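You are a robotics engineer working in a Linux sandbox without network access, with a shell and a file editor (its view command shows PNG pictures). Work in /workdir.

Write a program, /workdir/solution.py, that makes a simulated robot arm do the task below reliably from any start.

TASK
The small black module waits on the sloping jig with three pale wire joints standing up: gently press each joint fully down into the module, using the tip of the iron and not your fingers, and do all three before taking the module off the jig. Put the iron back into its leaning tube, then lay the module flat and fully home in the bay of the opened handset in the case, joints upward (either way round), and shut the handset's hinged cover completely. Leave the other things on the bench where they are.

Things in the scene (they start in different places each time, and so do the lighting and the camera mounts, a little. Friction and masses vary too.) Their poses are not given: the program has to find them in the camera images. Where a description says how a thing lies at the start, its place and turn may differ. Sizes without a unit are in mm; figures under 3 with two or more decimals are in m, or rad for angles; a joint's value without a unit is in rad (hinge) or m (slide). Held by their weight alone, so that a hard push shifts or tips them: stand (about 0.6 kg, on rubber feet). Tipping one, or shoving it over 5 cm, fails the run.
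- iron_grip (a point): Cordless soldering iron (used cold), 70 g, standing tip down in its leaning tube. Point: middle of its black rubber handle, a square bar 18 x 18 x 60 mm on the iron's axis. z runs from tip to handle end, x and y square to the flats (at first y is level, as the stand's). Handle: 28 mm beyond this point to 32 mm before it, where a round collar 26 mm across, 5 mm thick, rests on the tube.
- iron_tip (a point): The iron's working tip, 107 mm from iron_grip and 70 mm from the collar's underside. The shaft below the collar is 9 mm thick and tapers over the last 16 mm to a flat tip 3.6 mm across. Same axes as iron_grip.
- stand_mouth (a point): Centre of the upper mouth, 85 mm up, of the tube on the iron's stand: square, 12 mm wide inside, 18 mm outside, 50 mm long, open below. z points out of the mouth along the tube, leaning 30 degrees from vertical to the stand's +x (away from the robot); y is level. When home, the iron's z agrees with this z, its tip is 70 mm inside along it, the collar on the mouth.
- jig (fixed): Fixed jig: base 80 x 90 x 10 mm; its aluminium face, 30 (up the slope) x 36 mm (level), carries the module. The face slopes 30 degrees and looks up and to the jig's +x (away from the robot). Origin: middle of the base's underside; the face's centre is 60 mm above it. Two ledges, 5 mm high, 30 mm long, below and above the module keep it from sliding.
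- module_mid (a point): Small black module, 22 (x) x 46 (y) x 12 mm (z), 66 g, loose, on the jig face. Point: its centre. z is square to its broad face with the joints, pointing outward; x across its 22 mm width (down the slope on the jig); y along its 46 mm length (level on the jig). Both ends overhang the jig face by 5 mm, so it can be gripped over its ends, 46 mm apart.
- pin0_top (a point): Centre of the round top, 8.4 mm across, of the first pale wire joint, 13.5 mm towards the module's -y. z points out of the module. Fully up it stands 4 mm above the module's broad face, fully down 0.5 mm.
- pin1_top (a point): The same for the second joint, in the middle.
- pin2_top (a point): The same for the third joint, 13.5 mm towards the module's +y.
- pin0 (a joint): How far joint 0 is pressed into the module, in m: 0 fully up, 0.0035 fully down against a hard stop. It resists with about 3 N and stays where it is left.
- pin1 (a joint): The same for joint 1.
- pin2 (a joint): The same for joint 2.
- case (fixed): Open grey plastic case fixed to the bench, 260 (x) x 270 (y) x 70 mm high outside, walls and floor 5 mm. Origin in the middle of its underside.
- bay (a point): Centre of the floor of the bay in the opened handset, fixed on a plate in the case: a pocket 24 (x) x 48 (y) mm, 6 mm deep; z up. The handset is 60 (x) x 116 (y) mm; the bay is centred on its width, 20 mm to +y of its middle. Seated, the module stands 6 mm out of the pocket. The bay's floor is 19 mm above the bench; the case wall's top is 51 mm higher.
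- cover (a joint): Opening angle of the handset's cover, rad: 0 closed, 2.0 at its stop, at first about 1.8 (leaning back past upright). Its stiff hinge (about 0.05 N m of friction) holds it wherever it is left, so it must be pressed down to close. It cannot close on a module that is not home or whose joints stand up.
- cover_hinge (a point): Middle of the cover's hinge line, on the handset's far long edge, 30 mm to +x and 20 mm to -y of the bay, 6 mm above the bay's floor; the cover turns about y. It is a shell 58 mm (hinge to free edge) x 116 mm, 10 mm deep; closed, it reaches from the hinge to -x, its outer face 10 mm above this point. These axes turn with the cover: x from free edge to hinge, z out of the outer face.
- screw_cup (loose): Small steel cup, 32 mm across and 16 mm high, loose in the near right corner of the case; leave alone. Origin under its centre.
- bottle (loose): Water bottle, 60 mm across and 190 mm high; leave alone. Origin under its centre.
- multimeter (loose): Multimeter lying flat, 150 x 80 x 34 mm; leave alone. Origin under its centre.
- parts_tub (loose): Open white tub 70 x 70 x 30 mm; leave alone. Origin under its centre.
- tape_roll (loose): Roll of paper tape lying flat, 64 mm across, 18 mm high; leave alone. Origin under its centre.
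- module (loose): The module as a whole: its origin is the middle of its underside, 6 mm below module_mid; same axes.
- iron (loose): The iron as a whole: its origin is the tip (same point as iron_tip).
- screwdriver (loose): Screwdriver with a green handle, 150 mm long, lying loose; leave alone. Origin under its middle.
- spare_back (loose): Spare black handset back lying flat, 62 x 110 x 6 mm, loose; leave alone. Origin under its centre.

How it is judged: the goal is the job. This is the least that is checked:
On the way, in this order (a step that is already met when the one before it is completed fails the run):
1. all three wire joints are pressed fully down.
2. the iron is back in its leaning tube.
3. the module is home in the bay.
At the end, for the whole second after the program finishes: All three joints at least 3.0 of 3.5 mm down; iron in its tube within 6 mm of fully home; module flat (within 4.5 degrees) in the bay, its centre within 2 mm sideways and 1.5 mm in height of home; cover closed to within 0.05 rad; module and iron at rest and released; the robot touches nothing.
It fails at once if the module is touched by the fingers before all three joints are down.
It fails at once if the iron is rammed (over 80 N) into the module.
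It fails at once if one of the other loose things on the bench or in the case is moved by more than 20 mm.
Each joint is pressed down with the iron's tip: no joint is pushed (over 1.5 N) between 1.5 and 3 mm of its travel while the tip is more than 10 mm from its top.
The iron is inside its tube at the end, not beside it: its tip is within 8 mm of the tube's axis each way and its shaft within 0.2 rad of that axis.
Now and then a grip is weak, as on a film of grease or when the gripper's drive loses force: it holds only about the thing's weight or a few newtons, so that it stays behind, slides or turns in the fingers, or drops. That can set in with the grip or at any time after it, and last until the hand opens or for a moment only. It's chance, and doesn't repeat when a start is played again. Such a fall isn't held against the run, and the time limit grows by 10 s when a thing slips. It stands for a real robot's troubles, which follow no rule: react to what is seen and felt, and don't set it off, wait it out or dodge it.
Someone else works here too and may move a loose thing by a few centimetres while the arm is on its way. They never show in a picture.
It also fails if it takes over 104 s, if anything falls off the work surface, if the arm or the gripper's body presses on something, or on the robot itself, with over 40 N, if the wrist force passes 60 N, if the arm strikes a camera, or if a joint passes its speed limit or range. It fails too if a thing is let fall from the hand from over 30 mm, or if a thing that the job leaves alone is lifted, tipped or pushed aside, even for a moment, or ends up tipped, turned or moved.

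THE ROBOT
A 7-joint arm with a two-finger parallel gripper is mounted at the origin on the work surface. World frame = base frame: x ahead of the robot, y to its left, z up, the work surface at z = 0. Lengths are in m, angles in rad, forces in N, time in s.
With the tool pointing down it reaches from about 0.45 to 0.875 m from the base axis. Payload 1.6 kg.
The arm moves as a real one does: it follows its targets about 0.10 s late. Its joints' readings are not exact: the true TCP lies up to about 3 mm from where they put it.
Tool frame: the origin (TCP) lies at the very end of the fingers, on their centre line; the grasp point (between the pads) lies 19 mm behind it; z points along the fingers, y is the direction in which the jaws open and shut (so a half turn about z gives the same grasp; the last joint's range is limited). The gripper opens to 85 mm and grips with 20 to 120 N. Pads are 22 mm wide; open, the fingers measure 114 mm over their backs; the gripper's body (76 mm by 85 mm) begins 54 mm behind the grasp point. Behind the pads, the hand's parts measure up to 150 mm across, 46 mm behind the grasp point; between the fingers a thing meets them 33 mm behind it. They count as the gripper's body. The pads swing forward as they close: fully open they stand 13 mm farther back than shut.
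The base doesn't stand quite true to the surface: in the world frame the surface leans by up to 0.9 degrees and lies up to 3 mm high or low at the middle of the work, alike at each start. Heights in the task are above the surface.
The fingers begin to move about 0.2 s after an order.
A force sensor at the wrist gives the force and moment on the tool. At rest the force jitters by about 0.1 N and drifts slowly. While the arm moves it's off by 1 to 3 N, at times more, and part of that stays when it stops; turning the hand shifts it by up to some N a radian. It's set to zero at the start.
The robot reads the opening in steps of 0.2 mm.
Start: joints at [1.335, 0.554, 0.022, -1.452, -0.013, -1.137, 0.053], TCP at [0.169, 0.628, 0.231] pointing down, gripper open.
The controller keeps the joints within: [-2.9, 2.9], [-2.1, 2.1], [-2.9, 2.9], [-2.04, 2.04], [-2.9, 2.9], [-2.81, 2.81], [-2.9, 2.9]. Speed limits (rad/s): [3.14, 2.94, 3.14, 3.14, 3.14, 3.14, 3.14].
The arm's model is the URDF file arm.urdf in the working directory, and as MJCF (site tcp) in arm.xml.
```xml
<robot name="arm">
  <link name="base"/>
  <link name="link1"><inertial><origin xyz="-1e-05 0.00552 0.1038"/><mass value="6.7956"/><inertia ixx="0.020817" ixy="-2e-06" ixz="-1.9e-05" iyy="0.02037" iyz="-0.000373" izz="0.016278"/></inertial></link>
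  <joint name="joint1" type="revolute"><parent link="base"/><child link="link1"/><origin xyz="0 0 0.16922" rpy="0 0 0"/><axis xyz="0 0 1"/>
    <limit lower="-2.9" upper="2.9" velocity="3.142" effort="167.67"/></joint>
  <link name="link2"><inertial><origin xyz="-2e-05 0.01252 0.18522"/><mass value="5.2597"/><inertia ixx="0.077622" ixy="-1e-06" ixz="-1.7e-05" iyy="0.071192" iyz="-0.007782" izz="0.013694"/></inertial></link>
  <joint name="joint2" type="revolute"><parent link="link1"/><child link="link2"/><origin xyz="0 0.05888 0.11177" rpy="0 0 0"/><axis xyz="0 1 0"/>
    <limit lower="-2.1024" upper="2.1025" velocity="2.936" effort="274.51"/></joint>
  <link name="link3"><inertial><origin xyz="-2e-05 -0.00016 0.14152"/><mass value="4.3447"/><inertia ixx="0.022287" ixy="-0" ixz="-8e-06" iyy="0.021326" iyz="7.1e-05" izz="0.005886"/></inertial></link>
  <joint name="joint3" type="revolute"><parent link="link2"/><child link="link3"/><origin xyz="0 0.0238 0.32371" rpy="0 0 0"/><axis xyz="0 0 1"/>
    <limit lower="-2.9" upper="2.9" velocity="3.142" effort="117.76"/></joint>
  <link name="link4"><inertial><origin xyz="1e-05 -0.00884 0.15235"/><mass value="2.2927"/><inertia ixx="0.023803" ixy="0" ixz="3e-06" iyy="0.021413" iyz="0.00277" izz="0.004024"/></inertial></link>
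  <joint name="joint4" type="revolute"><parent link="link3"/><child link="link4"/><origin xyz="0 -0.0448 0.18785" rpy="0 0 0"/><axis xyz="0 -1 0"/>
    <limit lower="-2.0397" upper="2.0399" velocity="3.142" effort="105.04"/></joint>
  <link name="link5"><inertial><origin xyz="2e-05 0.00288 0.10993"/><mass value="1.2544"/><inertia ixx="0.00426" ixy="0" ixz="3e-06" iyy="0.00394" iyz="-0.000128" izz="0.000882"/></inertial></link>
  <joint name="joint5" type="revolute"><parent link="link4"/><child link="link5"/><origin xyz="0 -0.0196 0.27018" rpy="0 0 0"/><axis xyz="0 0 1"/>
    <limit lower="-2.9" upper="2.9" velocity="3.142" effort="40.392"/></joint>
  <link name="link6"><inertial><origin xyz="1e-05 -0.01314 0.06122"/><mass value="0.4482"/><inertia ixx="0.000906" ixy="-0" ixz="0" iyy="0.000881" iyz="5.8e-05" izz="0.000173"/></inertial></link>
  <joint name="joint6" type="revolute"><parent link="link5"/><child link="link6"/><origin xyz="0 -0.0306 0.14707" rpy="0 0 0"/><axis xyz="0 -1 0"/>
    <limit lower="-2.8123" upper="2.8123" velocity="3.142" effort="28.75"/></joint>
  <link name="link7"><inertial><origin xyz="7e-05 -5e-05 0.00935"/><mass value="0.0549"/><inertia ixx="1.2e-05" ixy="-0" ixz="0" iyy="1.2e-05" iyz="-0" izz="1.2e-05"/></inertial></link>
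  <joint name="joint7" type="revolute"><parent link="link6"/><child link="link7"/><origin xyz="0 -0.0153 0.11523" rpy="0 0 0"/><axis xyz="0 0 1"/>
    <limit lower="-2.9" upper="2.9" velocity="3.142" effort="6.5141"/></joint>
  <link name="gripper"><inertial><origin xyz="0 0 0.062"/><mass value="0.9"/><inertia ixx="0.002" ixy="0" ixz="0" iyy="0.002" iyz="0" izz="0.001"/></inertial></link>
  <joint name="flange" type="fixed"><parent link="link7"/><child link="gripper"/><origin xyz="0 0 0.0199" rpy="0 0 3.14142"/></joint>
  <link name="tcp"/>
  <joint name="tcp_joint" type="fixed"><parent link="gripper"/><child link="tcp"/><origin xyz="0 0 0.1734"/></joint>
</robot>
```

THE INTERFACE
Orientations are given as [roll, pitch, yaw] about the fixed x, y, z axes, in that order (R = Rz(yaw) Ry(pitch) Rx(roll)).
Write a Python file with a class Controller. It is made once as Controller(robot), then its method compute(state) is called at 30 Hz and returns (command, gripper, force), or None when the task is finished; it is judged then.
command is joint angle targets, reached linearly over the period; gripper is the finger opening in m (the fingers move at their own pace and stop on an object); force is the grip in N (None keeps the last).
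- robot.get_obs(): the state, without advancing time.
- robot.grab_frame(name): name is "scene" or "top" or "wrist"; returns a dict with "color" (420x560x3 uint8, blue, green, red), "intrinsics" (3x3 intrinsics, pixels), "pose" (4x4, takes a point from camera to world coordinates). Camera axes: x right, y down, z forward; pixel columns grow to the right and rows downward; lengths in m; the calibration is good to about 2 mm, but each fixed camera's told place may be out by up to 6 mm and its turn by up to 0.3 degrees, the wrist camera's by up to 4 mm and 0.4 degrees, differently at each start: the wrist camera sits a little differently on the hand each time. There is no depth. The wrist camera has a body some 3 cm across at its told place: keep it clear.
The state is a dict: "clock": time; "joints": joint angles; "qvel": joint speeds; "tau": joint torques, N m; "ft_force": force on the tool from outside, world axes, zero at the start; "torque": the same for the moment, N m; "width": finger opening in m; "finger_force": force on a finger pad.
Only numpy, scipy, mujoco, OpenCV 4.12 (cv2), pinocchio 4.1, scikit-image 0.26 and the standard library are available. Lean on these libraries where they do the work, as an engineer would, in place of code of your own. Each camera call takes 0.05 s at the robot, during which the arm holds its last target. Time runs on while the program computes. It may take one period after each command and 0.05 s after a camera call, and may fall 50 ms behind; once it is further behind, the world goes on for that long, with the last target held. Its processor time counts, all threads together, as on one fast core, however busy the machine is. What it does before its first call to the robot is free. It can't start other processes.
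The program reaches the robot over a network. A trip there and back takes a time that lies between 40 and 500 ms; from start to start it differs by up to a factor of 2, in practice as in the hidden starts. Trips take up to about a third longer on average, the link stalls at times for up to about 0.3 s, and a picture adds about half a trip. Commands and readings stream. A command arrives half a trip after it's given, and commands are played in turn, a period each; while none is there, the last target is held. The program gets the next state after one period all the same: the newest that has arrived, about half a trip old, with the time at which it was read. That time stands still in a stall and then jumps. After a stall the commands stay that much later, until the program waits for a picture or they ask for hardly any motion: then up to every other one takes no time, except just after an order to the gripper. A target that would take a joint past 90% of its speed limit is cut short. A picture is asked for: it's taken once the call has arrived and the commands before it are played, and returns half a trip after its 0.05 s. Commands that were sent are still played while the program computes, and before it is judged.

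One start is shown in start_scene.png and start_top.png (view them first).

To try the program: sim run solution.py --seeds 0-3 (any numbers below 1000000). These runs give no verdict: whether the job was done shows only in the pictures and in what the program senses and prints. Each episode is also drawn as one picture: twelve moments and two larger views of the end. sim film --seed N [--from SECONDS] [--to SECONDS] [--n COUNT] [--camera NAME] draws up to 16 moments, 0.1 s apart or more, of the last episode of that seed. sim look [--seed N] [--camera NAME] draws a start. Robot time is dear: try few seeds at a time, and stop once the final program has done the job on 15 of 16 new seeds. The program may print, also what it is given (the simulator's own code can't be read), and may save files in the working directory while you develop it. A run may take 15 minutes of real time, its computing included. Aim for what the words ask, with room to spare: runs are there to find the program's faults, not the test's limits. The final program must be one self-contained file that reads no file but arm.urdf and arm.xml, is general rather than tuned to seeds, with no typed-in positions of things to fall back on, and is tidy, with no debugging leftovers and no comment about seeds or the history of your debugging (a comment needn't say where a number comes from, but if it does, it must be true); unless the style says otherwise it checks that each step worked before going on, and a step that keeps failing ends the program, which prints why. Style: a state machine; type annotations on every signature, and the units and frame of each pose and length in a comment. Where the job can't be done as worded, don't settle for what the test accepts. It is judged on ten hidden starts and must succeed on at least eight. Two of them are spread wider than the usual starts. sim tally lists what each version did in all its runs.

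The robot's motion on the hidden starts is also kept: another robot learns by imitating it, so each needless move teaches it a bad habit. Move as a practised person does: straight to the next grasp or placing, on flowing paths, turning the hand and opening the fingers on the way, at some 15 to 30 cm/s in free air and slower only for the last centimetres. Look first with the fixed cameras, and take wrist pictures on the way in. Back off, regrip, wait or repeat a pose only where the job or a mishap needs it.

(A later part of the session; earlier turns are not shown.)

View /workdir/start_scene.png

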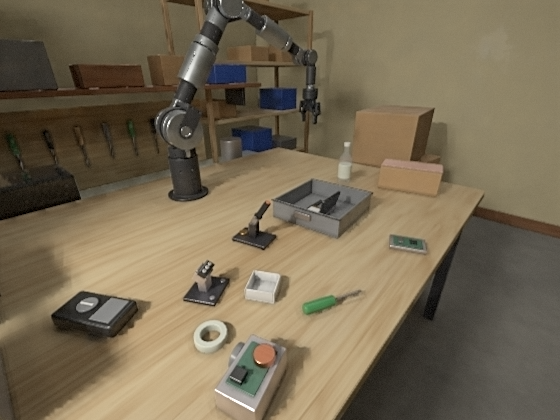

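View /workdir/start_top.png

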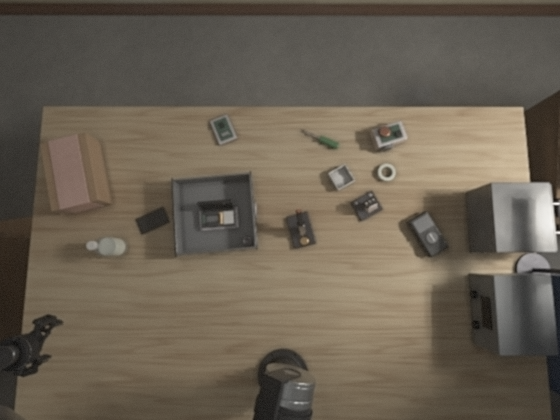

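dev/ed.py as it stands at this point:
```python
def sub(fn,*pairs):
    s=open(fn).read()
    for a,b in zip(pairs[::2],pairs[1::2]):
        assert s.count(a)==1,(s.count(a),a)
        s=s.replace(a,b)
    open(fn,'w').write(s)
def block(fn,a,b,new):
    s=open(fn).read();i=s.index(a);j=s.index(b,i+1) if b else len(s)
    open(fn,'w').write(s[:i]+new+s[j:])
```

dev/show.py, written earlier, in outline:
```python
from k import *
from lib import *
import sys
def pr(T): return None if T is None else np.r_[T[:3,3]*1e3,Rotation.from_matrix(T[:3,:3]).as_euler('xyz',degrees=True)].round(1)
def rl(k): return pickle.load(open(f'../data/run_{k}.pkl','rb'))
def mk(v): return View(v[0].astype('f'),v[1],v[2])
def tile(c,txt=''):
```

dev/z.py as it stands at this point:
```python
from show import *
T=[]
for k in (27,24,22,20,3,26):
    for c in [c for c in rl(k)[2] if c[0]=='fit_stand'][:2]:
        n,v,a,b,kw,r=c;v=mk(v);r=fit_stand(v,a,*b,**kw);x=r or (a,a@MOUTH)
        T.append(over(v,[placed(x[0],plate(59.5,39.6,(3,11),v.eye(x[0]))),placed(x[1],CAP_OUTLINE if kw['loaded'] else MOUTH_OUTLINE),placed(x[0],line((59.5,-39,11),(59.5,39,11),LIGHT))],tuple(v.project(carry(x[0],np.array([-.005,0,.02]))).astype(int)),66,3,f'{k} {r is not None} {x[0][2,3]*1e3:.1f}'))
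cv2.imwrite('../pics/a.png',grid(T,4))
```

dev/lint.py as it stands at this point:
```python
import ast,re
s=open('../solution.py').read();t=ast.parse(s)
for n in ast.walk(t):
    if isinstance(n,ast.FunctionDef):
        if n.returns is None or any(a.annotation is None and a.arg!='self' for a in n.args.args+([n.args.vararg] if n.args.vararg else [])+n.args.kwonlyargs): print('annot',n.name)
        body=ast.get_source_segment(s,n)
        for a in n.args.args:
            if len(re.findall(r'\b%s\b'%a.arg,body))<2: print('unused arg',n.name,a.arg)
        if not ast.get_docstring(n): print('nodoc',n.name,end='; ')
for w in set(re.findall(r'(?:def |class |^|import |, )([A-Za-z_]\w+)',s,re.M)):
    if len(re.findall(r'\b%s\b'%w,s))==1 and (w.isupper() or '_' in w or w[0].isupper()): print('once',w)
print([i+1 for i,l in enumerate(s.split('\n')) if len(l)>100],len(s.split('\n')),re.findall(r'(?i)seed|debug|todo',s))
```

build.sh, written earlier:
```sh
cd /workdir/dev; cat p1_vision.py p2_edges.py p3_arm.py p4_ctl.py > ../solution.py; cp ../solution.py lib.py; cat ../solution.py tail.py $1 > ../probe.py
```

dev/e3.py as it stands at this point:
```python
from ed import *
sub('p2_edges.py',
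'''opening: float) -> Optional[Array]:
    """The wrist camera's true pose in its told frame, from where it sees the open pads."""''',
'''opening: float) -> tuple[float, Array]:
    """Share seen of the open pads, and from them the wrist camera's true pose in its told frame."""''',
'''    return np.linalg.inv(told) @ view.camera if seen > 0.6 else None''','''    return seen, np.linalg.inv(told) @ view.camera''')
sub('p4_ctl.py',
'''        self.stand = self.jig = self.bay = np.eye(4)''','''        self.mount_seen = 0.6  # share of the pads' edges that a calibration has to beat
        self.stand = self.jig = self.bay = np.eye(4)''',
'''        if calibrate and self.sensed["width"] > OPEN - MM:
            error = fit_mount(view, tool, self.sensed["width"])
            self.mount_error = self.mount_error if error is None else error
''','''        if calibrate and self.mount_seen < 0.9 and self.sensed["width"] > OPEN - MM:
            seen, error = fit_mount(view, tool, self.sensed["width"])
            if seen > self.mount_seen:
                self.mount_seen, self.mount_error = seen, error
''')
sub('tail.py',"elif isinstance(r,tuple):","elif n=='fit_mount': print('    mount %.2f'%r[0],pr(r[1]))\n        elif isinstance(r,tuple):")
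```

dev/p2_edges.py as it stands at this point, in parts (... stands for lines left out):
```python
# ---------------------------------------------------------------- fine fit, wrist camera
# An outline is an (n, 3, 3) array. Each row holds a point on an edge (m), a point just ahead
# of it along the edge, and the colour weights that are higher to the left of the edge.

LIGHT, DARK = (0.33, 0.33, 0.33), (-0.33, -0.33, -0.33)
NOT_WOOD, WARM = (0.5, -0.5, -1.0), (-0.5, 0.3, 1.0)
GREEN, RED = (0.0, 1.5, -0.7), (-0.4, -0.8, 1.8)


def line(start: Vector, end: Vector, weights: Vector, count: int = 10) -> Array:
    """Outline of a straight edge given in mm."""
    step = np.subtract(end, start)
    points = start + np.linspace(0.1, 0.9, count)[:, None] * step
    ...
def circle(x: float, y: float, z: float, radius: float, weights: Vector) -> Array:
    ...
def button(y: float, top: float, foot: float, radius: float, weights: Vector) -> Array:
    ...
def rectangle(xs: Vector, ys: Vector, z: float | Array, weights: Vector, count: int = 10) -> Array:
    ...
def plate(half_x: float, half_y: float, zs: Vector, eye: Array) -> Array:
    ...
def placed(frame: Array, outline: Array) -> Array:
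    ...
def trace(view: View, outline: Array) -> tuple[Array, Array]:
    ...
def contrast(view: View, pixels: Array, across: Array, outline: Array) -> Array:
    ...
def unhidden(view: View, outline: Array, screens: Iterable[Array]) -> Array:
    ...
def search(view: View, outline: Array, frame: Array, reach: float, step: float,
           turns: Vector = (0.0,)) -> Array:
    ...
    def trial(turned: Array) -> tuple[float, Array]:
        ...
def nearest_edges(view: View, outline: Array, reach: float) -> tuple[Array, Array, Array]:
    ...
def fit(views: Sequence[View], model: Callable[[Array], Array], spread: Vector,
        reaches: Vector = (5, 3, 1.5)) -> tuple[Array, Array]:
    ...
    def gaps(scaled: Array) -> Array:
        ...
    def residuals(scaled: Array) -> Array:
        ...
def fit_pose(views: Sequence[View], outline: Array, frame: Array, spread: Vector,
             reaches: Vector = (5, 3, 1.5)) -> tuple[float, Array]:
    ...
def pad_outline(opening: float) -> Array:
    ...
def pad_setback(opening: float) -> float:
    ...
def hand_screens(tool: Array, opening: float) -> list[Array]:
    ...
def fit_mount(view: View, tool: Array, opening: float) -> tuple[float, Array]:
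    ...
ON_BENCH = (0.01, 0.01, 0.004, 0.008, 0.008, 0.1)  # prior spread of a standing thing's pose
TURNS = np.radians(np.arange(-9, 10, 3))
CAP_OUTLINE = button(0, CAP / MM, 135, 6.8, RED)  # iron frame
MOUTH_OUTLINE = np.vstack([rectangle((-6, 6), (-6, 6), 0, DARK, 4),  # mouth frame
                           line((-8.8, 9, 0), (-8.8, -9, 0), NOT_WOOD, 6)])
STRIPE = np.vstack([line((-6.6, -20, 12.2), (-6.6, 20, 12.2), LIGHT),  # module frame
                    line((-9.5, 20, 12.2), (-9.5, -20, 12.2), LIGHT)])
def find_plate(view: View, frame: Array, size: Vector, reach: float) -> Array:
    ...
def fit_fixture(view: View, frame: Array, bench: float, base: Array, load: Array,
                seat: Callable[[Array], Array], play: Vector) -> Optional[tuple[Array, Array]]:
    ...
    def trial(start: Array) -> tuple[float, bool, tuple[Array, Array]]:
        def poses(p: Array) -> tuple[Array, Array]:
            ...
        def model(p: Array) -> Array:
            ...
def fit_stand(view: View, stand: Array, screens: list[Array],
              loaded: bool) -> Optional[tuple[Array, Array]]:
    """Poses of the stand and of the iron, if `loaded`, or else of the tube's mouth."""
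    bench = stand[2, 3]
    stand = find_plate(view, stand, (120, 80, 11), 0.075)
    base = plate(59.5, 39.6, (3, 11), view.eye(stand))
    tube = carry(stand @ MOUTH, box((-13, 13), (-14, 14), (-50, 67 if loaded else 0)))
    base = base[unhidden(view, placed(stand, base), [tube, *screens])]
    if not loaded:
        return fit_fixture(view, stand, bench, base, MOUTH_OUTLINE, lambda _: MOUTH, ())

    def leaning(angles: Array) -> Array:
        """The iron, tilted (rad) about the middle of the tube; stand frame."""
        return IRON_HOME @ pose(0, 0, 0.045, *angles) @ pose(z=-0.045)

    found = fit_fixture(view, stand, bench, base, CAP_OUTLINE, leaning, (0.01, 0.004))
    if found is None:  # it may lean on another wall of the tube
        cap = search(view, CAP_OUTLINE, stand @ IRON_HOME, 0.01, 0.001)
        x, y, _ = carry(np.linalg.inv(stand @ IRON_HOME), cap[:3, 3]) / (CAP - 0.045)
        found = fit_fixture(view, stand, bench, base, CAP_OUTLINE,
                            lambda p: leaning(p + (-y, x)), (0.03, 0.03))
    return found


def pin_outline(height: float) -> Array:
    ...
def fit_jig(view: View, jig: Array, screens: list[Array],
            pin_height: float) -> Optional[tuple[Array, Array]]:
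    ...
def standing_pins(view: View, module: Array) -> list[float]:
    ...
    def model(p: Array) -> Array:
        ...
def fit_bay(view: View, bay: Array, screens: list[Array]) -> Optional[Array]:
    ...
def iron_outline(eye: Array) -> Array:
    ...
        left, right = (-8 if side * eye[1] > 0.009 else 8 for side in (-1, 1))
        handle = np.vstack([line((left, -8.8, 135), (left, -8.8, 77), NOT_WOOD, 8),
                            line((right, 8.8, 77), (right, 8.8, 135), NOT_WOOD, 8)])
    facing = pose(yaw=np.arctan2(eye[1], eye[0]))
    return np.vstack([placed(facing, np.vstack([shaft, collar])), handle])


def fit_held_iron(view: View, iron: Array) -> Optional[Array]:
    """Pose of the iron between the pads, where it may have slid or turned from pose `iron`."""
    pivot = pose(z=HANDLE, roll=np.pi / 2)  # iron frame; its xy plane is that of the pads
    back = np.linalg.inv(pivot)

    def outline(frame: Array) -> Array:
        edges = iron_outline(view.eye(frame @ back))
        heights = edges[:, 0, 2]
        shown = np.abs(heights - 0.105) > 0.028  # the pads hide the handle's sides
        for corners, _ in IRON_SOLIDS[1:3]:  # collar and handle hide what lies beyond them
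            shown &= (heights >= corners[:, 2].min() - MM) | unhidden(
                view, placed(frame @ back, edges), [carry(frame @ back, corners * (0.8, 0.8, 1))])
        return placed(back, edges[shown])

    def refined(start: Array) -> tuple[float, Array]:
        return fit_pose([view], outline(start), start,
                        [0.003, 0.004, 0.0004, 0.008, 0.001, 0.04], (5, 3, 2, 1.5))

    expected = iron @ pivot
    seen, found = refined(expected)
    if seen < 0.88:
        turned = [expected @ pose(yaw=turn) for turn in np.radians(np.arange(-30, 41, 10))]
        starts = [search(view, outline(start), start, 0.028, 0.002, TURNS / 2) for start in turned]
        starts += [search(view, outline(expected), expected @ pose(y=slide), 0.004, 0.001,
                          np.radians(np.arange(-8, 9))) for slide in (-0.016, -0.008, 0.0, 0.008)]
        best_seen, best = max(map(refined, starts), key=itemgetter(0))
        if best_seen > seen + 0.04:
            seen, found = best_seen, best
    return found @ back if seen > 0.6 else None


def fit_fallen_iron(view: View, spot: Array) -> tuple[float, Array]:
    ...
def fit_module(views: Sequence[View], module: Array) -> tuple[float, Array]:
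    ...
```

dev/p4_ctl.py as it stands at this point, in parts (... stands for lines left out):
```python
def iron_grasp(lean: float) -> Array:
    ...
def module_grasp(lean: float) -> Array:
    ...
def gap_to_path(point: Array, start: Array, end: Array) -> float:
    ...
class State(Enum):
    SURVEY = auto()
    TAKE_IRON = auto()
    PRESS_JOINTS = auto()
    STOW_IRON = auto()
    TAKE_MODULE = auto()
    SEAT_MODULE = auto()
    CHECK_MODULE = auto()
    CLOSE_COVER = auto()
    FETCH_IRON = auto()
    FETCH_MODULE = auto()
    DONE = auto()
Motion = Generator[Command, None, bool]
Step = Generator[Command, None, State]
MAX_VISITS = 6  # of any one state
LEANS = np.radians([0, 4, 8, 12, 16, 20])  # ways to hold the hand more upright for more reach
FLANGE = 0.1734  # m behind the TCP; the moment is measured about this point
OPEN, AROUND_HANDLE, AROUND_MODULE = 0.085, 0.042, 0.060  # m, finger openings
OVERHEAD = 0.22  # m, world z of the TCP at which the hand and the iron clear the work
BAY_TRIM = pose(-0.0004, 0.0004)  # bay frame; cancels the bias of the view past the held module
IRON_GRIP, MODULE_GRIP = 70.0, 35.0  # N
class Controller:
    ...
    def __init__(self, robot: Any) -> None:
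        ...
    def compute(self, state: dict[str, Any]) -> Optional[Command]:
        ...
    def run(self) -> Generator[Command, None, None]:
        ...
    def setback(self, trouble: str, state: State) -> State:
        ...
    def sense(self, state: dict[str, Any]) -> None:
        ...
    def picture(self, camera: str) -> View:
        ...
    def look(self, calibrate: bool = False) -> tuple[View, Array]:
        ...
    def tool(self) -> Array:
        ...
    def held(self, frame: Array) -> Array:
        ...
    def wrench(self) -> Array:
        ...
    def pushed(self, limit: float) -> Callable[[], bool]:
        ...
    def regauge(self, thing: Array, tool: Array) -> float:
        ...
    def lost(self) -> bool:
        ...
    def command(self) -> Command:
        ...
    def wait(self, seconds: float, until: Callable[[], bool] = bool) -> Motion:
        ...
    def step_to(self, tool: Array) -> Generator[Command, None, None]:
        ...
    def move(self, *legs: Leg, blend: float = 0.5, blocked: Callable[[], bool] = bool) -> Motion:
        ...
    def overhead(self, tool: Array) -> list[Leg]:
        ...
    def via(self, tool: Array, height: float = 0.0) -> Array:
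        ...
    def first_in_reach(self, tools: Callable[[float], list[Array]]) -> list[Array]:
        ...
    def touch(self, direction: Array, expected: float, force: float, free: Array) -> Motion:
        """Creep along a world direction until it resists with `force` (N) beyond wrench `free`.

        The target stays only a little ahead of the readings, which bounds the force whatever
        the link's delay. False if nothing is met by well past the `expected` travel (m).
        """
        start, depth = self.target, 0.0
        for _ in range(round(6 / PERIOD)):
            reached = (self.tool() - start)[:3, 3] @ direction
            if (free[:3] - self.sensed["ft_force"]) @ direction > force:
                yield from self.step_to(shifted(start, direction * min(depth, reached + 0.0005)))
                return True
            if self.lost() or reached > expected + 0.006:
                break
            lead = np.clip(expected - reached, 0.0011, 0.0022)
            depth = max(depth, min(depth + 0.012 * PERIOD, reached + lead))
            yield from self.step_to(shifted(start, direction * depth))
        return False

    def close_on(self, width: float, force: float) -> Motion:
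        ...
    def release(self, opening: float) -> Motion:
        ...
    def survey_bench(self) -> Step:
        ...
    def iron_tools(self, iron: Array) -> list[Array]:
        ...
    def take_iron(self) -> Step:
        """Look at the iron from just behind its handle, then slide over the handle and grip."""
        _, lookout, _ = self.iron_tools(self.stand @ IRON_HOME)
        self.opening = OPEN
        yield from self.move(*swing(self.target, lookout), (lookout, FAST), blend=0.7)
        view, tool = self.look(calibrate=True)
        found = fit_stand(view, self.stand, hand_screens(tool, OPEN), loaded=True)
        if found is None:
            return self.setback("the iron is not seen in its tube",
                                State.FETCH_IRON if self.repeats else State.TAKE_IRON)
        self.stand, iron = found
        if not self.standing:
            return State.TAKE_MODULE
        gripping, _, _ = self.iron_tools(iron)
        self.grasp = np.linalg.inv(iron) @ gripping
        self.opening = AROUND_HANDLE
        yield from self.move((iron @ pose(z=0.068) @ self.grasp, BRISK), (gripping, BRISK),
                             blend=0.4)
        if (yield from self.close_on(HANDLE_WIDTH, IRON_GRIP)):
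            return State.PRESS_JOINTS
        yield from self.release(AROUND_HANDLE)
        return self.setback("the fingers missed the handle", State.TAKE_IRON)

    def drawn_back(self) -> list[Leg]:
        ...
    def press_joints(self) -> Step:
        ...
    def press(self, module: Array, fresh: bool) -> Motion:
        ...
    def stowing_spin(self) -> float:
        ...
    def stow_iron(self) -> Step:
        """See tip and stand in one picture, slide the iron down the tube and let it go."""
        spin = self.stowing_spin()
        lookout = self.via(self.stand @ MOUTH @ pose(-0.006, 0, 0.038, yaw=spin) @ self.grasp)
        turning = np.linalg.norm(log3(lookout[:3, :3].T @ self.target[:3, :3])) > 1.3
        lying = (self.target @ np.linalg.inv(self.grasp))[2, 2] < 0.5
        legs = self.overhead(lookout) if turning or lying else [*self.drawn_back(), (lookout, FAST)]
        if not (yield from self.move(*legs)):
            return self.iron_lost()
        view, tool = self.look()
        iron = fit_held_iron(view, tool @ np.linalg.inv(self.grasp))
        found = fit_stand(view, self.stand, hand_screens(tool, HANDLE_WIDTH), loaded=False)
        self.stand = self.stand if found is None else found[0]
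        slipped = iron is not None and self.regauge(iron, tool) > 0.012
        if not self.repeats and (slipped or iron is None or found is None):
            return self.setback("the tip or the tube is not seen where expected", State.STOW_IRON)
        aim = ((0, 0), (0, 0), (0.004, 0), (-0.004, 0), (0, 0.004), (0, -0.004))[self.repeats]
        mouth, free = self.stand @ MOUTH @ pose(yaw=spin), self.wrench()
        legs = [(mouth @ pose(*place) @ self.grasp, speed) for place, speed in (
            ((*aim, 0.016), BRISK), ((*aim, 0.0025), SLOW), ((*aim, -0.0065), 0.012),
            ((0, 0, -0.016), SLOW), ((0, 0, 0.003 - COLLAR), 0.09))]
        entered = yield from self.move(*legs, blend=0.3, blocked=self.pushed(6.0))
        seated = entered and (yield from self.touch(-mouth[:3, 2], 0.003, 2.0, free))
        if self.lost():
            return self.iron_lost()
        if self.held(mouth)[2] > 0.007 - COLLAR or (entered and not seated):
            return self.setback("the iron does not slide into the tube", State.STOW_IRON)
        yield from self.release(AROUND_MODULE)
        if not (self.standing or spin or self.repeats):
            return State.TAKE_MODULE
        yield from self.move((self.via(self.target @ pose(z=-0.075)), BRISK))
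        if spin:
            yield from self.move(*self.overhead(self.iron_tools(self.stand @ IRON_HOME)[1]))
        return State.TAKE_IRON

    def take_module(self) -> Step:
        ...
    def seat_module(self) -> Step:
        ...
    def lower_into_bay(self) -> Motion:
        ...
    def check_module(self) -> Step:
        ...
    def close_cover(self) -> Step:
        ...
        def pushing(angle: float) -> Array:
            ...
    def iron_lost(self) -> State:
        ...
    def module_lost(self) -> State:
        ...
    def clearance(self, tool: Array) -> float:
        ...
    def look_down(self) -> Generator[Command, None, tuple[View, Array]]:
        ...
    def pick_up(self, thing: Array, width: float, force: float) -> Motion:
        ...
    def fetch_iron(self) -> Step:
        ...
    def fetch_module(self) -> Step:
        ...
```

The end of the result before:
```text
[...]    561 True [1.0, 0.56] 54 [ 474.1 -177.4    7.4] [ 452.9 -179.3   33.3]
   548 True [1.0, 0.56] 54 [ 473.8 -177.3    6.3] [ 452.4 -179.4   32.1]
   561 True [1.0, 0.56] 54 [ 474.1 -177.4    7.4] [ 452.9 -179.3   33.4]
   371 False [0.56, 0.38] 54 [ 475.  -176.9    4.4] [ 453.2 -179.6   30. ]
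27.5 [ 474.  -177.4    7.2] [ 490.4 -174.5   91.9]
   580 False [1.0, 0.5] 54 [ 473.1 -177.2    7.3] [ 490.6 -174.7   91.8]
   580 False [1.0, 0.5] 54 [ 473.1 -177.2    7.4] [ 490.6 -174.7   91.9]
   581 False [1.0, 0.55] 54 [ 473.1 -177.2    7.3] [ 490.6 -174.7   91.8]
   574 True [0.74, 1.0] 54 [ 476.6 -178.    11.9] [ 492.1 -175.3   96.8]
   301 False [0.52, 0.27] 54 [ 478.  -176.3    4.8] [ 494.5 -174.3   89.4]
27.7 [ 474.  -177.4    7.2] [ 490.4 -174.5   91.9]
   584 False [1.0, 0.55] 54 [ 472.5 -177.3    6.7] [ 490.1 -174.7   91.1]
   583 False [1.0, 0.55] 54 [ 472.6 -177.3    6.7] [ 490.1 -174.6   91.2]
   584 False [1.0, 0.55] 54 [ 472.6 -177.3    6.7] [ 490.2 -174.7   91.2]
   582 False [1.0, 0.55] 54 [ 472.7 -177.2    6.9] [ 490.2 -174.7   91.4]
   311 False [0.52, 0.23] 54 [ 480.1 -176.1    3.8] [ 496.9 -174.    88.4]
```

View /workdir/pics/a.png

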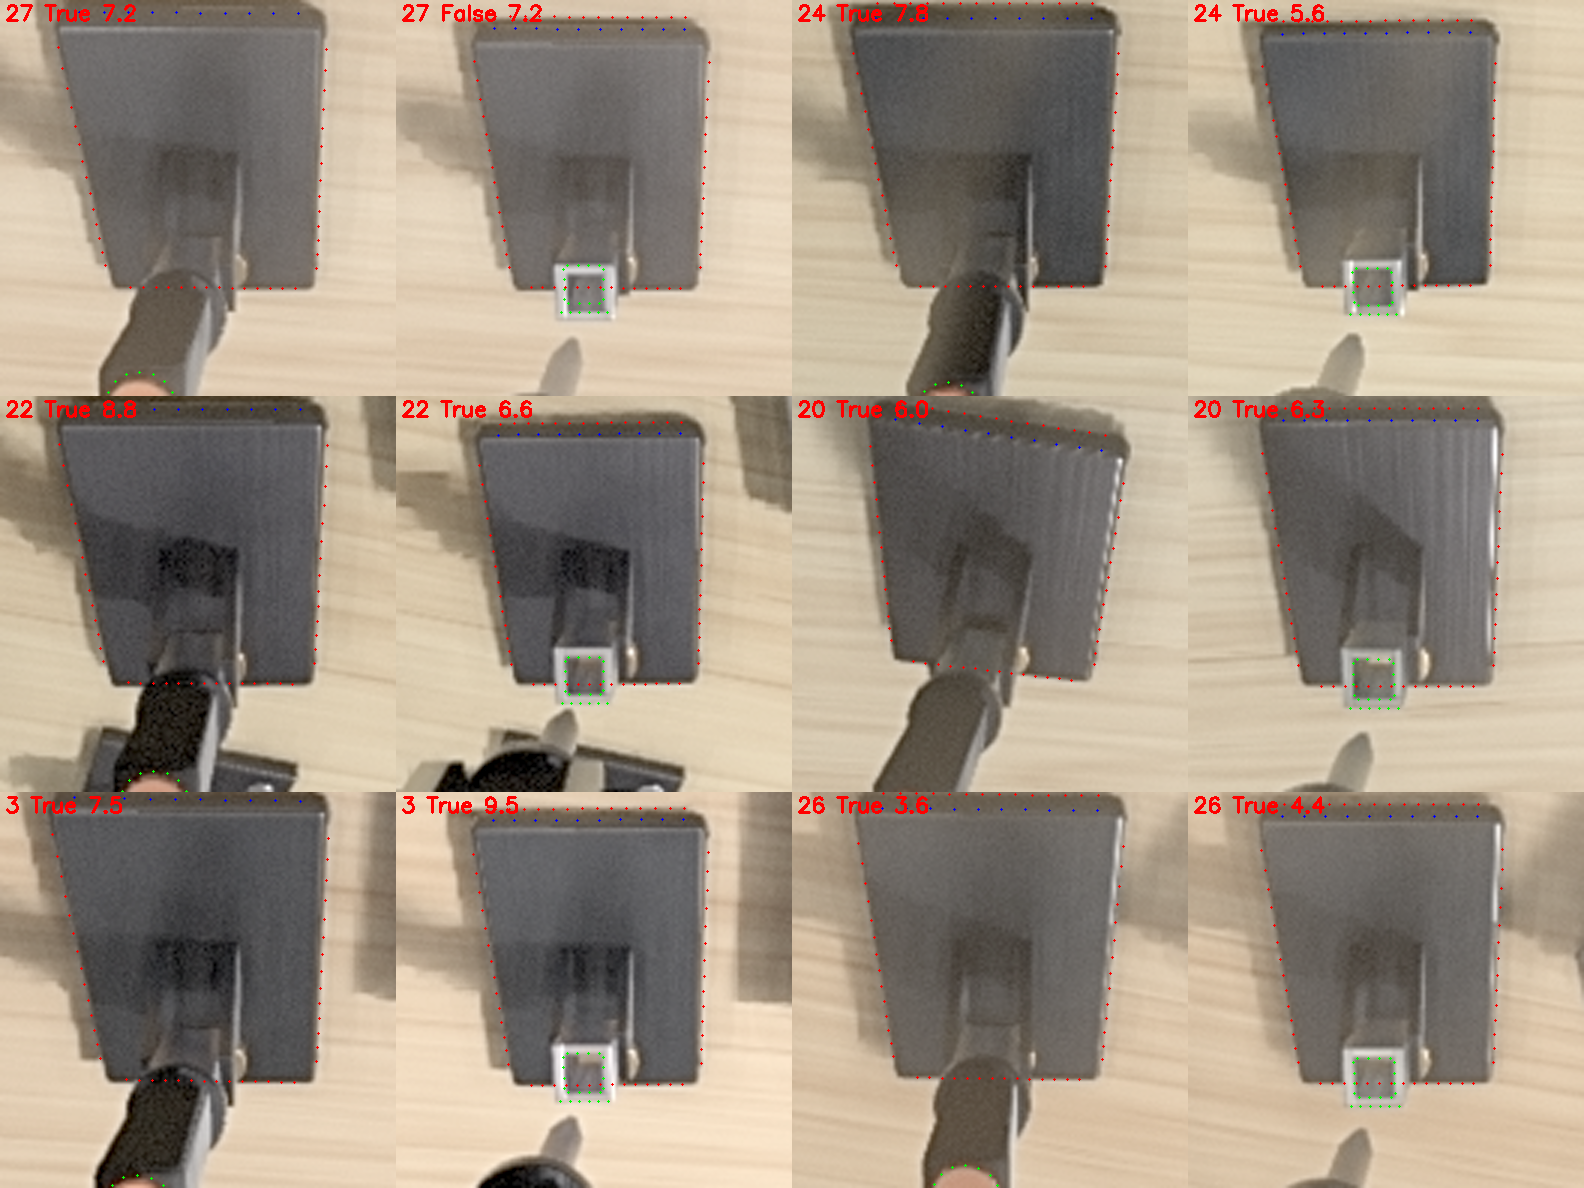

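```bash
cd /workdir/dev; export OMP_NUM_THREADS=1 OPENBLAS_NUM_THREADS=1; cp lib.py libold.py; cat > e6.py <<'E'
from ed import *
sub('p2_edges.py',
'GREEN, RED = (0.0, 1.5, -0.7), (-0.4, -0.8, 1.8)','GREEN, RED, COOL = (0.0, 1.5, -0.7), (-0.4, -0.8, 1.8), (3.5, 0.0, -1.9)',
'''    base = plate(59.5, 39.6, (3, 11), view.eye(stand))
''','''    base = plate(59.5, 39.6, (3, 11), view.eye(stand))
    # The +x flank merges with its shadow, so that side is taken from the top face's edge.
    base = np.vstack([base[base[:, 0, 0] < 0.059], line((59.5, -39, 11), (59.5, 39, 11), COOL, 14)])
''')
E
python e6.py; sh build.sh; cat > gt.py <<'E'
from show import *
import libold,lib
for k in [*range(1,10),16,17,18,19,*range(21,28)]:
    log,pics,calls=rl(k)
    S=[i for i,c in enumerate(calls) if c[0]=='fit_stand'];L=calls[S[0]];j=[i for i in S if not calls[i][4]['loaded']][0];U=calls[j];H=calls[j-1]
    M=calls[0];told=np.linalg.inv(M[2])@M[1][2]
    if H[0]!='fit_held_iron' or H[5] is None: continue
    me=[c[5] for c in calls[:j] if c[0]=='fit_mount'][-1];me=me[1] if isinstance(me,tuple) else me
    tool=U[1][2]@np.linalg.inv(told@me);g=np.linalg.inv(tool)@H[5]
    q=[st['joints'] for w,st,c in log if w.startswith('stow_iron/release')][2];tip=fk(q)@g
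    o=f'{k:2d}'
    for m in (libold,lib):
        l=m.fit_stand(mk(L[1]),L[2],*L[3],**L[4]);u=m.fit_stand(mk(U[1]),l[0] if l else U[2],*U[3],**U[4])
        for r in (l,u): o+=' |'+('        None        ' if r is None else '%5.1f%5.1f%5.1f z%4.1f'%(*((np.linalg.inv(r[0]@MOUTH)@tip@pose(z=.07))[:3,3]*1e3),r[0][2,3]*1e3))
        o+='    '
    print(o)
E
python gt.py; python z.py
```

View /workdir/pics/a.png

```text
 1 | -0.4  0.3  0.9 z 6.2 |  0.7  0.2  0.9 z 6.6     |  0.8  0.5  2.6 z 5.3 |  1.4  0.1  2.8 z 5.2    
 2 | -0.1 -0.1  3.3 z 5.0 |  0.7  0.4  2.1 z 6.3     |  0.4  0.2  3.9 z 4.8 |  0.9  0.3  3.0 z 5.7    
 3 | -1.0  0.1 -1.5 z 7.5 |  0.5  0.5 -2.6 z 9.1     |  2.8  0.0  4.6 z 4.0 |  2.5 -0.1  4.6 z 3.9    
 4 | -1.0  2.8  0.1 z 3.0 | -0.7  2.5 -0.8 z 3.9     | -0.4  3.0  1.1 z 2.4 | -0.6  2.5 -0.6 z 3.7    
 5 | -0.6 -0.3  1.9 z 4.0 |  0.6  0.4  2.1 z 4.4     |  0.7  0.0  3.7 z 3.2 |  1.5  0.2  5.0 z 2.3    
 6 | -0.6 -0.2  2.6 z 3.3 |  0.6  0.0  2.9 z 3.4     |  0.7 -0.1  4.9 z 1.9 |  0.8  0.0  3.6 z 2.9    
 7 | -0.6 -0.2  1.4 z 3.5 |  0.7  0.3  1.6 z 3.8     |  1.6 -0.2  4.8 z 1.5 |  1.7  0.1  4.0 z 2.2    
 8 |  0.2 -0.4  2.6 z 6.2 |  0.6  0.0  1.8 z 6.9     | -0.1 -0.5  2.1 z 6.4 |  0.5  0.0  1.4 z 7.2    
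 9 | -0.4 -0.0  2.1 z 5.7 |  0.5 -0.0  2.0 z 6.1     |  1.4  0.1  4.6 z 4.3 |  1.9 -0.2  5.2 z 3.9    
16 | -0.4  0.2 -1.0 z 2.7 |  0.1 -0.1 -1.4 z 3.2     |  1.1  0.2  1.3 z 1.4 |  0.5 -0.1 -0.7 z 2.8    
17 | -0.0 -0.1 -0.7 z 5.9 |  0.3 -0.1 -1.2 z 6.6     |  1.1 -0.2  1.2 z 4.8 |  1.4 -0.5  2.0 z 4.4    
18 | -0.5 -0.1 -0.8 z 2.6 |  0.0 -0.1 -1.7 z 3.6     |  1.3  0.0  1.8 z 1.2 |  1.5 -0.4  2.3 z 0.8    
19 |  1.1  0.1 -0.6 z 1.7 |  0.4 -0.1 -2.3 z 2.8     |  0.8  0.1 -1.5 z 2.2 |  0.7 -0.0 -1.1 z 1.9    
21 |  1.1  7.7  2.7 z 3.4 |  0.1 -0.1 -0.3 z 5.5     |  1.7  7.8  2.9 z 3.6 |  0.2 -0.2  0.1 z 5.2    
22 | -4.6 -0.4 -6.5 z 8.8 |  0.0 -0.2 -1.5 z 6.6     |  0.4 -0.2  1.5 z 4.3 |  1.0 -0.4  1.7 z 4.4    
23 | -0.5 -0.1 -0.5 z 4.8 |  0.1 -0.1 -0.9 z 5.3     | -0.7 -0.1 -0.8 z 4.9 | -0.2 -0.1 -1.3 z 5.6    
24 | -3.0 -0.0 -3.9 z 7.8 |  0.0 -0.2  0.3 z 5.6     |  0.9 -0.3  1.7 z 4.8 |  0.1 -0.2  0.3 z 5.5    
25 | -1.5 -0.3 -1.0 z 6.0 |  0.0 -0.1 -0.4 z 6.1     |  1.1 -0.2  2.6 z 4.1 |  0.1 -0.1 -0.2 z 6.0    
26 | -0.2  0.0 -1.0 z 3.6 |  0.1 -0.0 -1.7 z 4.4     |  1.4 -0.3  2.7 z 1.2 |  1.4 -0.4  2.6 z 1.3    
27 | -0.9 -0.1 -3.7 z 7.2 |        None             |  3.8 -0.2  3.3 z 3.3 |  2.8  0.1  0.1 z 5.6
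```

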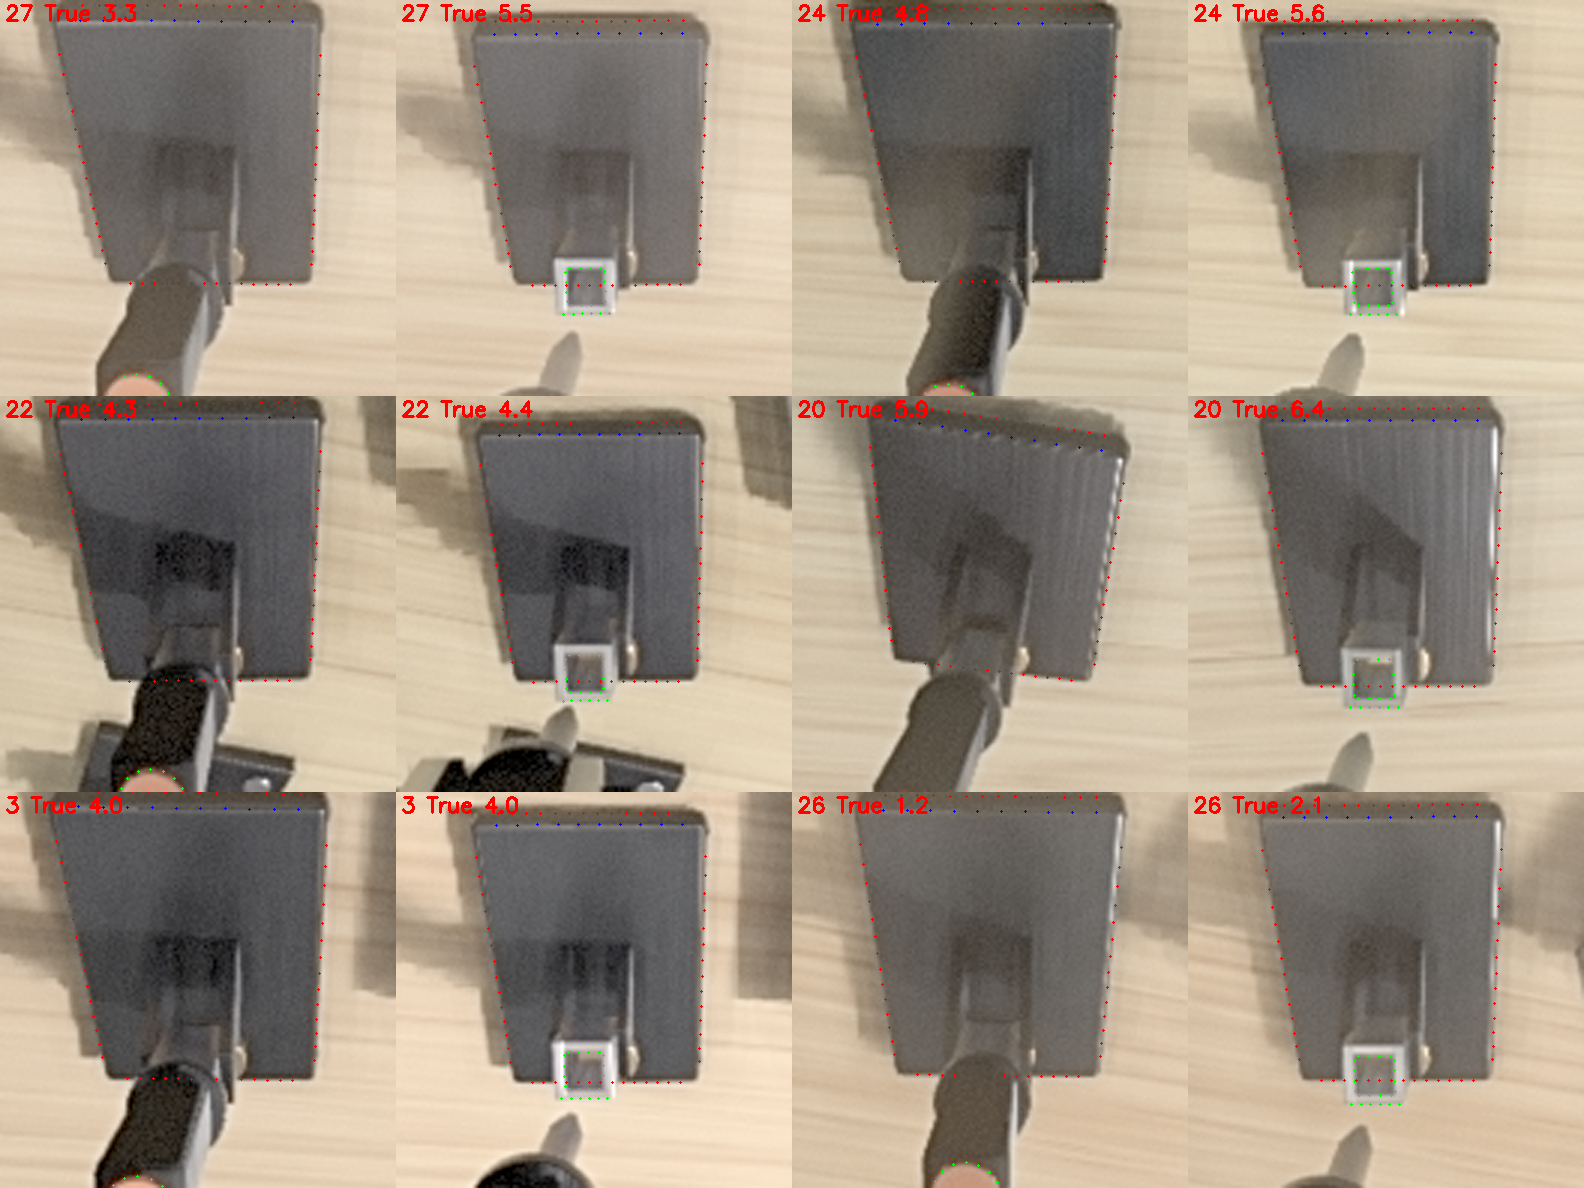

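```bash
cd /workdir/dev; export OMP_NUM_THREADS=1 OPENBLAS_NUM_THREADS=1; cp lib.py libold.py; sed -i 's/line((59.5, -39, 11), (59.5, 39, 11), COOL, 14)/line((58.0, -39, 11), (58.0, 39, 11), COOL, 20)/' libold.py;  sed -i 's/line((59.5, -39, 11), (59.5, 39, 11), COOL, 14)/line((58.6, -39, 11), (58.6, 39, 11), COOL, 20)/' p2_edges.py; sh build.sh; python gt.py; python reg.py fit_stand
```

```text
 1 | -0.4  0.3  0.9 z 6.2 |  0.3  0.3 -0.6 z 7.6     |  0.1  0.3  1.7 z 5.8 |  0.7  0.2  0.8 z 6.6    
 2 |  0.3 -0.3  3.8 z 4.7 |  0.2  0.4  1.1 z 7.0     | -0.1  0.4  3.0 z 5.2 |  0.7  0.4  2.2 z 6.2    
 3 |  1.5  0.1  2.5 z 5.2 |  1.5  0.2  0.9 z 6.5     |  2.1  0.1  3.4 z 4.7 |  1.9  0.1  2.5 z 5.4    
 4 | -1.5  2.9 -0.7 z 3.4 | -1.8  2.8 -4.5 z 6.5     | -1.0  2.9  0.3 z 2.9 | -1.3  2.7 -2.9 z 5.3    
 5 | -0.5 -0.2  2.1 z 4.0 |  0.3  0.5  1.3 z 5.0     |  0.0 -0.1  2.8 z 3.6 |  0.8  0.3  2.9 z 3.8    
 6 | -0.5 -0.2  2.8 z 3.1 |  0.4  0.1  2.7 z 3.5     | -0.1 -0.2  3.5 z 2.8 |  0.7  0.0  3.5 z 3.0    
 7 |  0.3 -0.2  2.7 z 2.6 |  0.6  0.4  0.4 z 4.7     |  0.7 -0.2  3.4 z 2.3 |  1.0  0.2  2.1 z 3.5    
 8 | -1.7 -0.5  0.0 z 7.5 | -0.7  0.1 -1.6 z 9.3     | -1.1 -0.5  0.7 z 7.2 | -0.2  0.0 -0.6 z 8.6    
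 9 | -0.1 -0.0  2.6 z 5.4 |  0.5 -0.0  2.3 z 5.8     |  0.4 -0.0  3.2 z 5.1 |  1.1 -0.1  3.1 z 5.4    
16 | -0.2  0.1 -0.8 z 2.6 |  0.2 -0.1 -1.2 z 3.1     |  0.3  0.1  0.0 z 2.2 | -0.0 -0.0 -1.8 z 3.5    
17 | -0.3 -0.3 -0.9 z 6.0 |  0.6 -0.3 -0.2 z 5.9     |  0.2 -0.2 -0.1 z 5.6 |  1.1 -0.4  1.1 z 4.9    
18 | -0.2 -0.1 -0.3 z 2.3 |  0.4 -0.2 -0.7 z 2.9     |  0.4  0.0  0.5 z 1.9 |  0.8 -0.3  0.5 z 2.1    
19 | -0.3  0.1 -4.4 z 4.3 |  0.2 -0.0 -3.3 z 3.5     |  0.1  0.1 -3.1 z 3.4 |  0.5 -0.0 -2.2 z 2.7    
21 |  0.4  8.0  2.0 z 3.5 | -0.2  0.1 -1.8 z 6.6     |  1.1  8.0  2.6 z 3.5 |  0.0 -0.0 -0.7 z 5.8    
22 | -0.8 -0.5 -0.2 z 5.2 | -0.0 -0.2 -1.6 z 6.7     | -0.2 -0.4  0.7 z 4.8 |  0.5 -0.2 -0.2 z 5.8    
23 | -2.1 -0.2 -2.9 z 6.1 | -1.2  0.2 -4.7 z 8.0     | -1.7 -0.0 -2.3 z 5.8 | -0.9  0.2 -3.5 z 7.2    
24 | -0.7 -0.4 -0.2 z 5.7 | -1.1  0.1 -3.0 z 7.8     | -0.1 -0.3  0.8 z 5.2 | -0.6 -0.0 -1.6 z 6.9    
25 | -0.4 -0.3  0.6 z 5.2 | -1.3  0.1 -3.7 z 8.4     |  0.2 -0.3  1.4 z 4.8 | -0.7  0.1 -2.5 z 7.6    
26 | -0.1 -0.0 -0.7 z 3.5 |  0.0 -0.0 -1.4 z 4.1     |  0.5 -0.1  0.5 z 2.7 |  0.8 -0.1  0.3 z 2.9    
27 |  2.2 -0.2  1.3 z 4.4 |  3.0  0.0  0.7 z 5.2     |  2.9 -0.2  1.9 z 4.1 |  3.6 -0.1  2.0 z 4.3    
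fit_stand 78 median spread 0.13 time 0.11 [('12.32', 8, 0.0), ('12.34', 8, 0.0), ('15.16', 8, 0.0), ('15.18', 8, 0.0), ('20.2', 1, 1.4), ('25.6', 0, 5.0)]
```

```bash
cd /workdir/dev; export OMP_NUM_THREADS=1 OPENBLAS_NUM_THREADS=1; cat > e7.py <<'E'
from ed import *
sub('p2_edges.py','line((58.6, -39, 11), (58.6, 39, 11), COOL, 20)','line((59, -39, 11), (59, 39, 11), COOL, 20)')
sub('p4_ctl.py','reached > expected + 0.006','reached > expected + 0.012',
'((0, 0, 0.003 - COLLAR), 0.09)','((0, 0, 0.004 - COLLAR), 0.09)',
'self.touch(-mouth[:3, 2], 0.003, 2.0, free)','self.touch(-mouth[:3, 2], 0.004, 2.0, free)',
'''        if self.held(mouth)[2] > 0.007 - COLLAR or (entered and not seated):
''','''        short = self.held(mouth)[2] + COLLAR  # m that the collar stopped before the mouth as seen
        if short > 0.008 or (entered and not seated):
''',
'''        if not (self.standing or spin or self.repeats):
''','''        doubtful = spin or self.repeats or abs(short) > 0.006
        if not (self.standing or doubtful):
''',
'''        """Look at the iron from just behind its handle, then slide over the handle and grip."""''',
'''        """See the iron in its tube and, while a joint stands, slide over its handle and grip."""''')
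E
python e7.py; sh build.sh; python lint.py | tail -1; python reg.py fit_stand; python dry.py; cd ..; sim run probe.py --seeds 108,103
```

```text
[] 1372 []
fit_stand 78 median spread 0.12 time 0.12 [('11.17', 1, 0.3), ('12.32', 8, 0.0), ('12.34', 8, 0.0), ('14.39', 0, 3.4), ('15.16', 8, 0.0), ('15.18', 8, 0.0), ('20.2', 1, 0.9), ('20.6', 0, 1.5), ('27.5', 0, 3.0)]
[1.07825396 1.39567836 1.68261902] [ 6.024379    8.35339159 10.50385108] 0.0011000000000000003
seed 108: ran (36.65 s, 1.48 s of it while the program computed)
  peaks (forces smoothed over 0.04 s; joint_speed as a share of its limit): {'wrist_N': 14.76, 'joint_speed': 0.29}
  printed:
        mount 1.00 [ 1.  -1.8 -2.  -0.   0.  -0.2]
        fit_stand [-5.7  4.   4.  -0.3  0.4  0.1] [-0.  -0.2  0.  -0.3  0.  -0. ] z 4.0
        fit_held_iron [ 2.5  0.3  1.3  0.1 -1.3  0. ]  z 120.2
        fit_jig [-4.5  5.2  4.9  0.1  0.1  0.1] [ 0.7  0.9  0.  -0.   0.  -0. ] z 4.9
        press True [  0.12 -13.56  13.15] t 11.4
        press True [ 0.41  0.52 12.98] t 13.0
        press True [ 0.38 14.07 12.91] t 14.6
        fit_held_iron [ 0.1  0.   0.2  0.  -0.1  0. ]  z 125.3
        fit_stand [-0.3  0.1 -0.2  0.  -0.3 -0.1] [-1.5  0.  69.9 -0.  -3.2  0. ] z 3.8
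        touch True [  0.07  -0.09 -68.02] t 19.8
        fit_jig [ 0.5 -0.5 -0.3 -0.1 -0.2  0.3] [ 0.6  0.9  0.   0.   0.  -0.2] z 4.6
        fit_module [ 0.4  0.3  0.   0.  -0.1 -0.2] seen 1.00 z 54.1
        fit_bay [-3.   1.2  0.3  0.1  0.2 -1.4]  z 19.3
        touch True [-0.45  0.42  0.72] t 29.7
        fit_bay [-0.7  0.  -0.6  0.   0.1  0.2]  z 18.7
        fit_module [-0.2  0.3  0.1  0.   0.  -0.3] seen 1.00 z 18.8
        touch True [-34.43  -0.04  11.7 ] t 34.0
    Job done after 34.8 s.
        saved 28
seed 103: ran (35.69 s, 1.32 s of it while the program computed)
  peaks (forces smoothed over 0.04 s; joint_speed as a share of its limit): {'wrist_N': 13.34, 'joint_speed': 0.36}
  printed:
        mount 1.00 [-1.2 -1.3  0.2 -0.   0.  -0.1]
        fit_stand [-7.3 -9.7  2.1 -0.3  0.5 -0.6] [-0.1  0.   0.   0.   0.1  0. ] z 2.1
        fit_held_iron [ 4.3  0.2  1.8  0.1 -2.4  0. ]  z 121.6
        fit_jig [ -1.8 -10.3   3.9   0.    0.    1.6] [ 0.7 -1.3  0.  -0.   0.  -0.2] z 3.9
        press True [  0.16 -13.6   14.14] t 11.5
        press True [ 0.1   0.03 13.97] t 13.1
        press True [ 0.21 13.91 13.85] t 14.7
        fit_held_iron [ 0.1 -0.  -0.  -0.1 -0.   0. ]  z 121.5
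        fit_stand [ 0.6  0.1  0.7 -0.  -0.3  0. ] [-1.5  0.  69.9  0.  -3.2  0. ] z 2.8
        touch True [  0.22   0.12 -67.85] t 20.1
        fit_jig [ 0.6 -0.1 -0.1 -0.1  0.1  0.2] [ 0.5 -1.3  0.   0.   0.  -0.2] z 3.8
        fit_module [ 0.4  0.3  0.1  0.  -0.1 -0.1] seen 1.00 z 54.6
        fit_bay [-5.7 -9.7  0.3  0.3  0.4  1.4]  z 19.3
        touch True [-0.41  0.17  0.64] t 28.9
        fit_bay [-0.6 -0.1 -0.2  0.3  0.7  0. ]  z 19.1
        fit_module [-0.4 -0.1 -0.1 -0.  -0.  -0.2] seen 1.00 z 19.0
        touch True [-34.5   -0.05  11.31] t 33.2
    Job done after 33.9 s.
        saved 29
seed 103 drawn, picture: /workdir/pics/film_60_103.png
seed 108 drawn, picture: /workdir/pics/film_60_108.png
2 run
```

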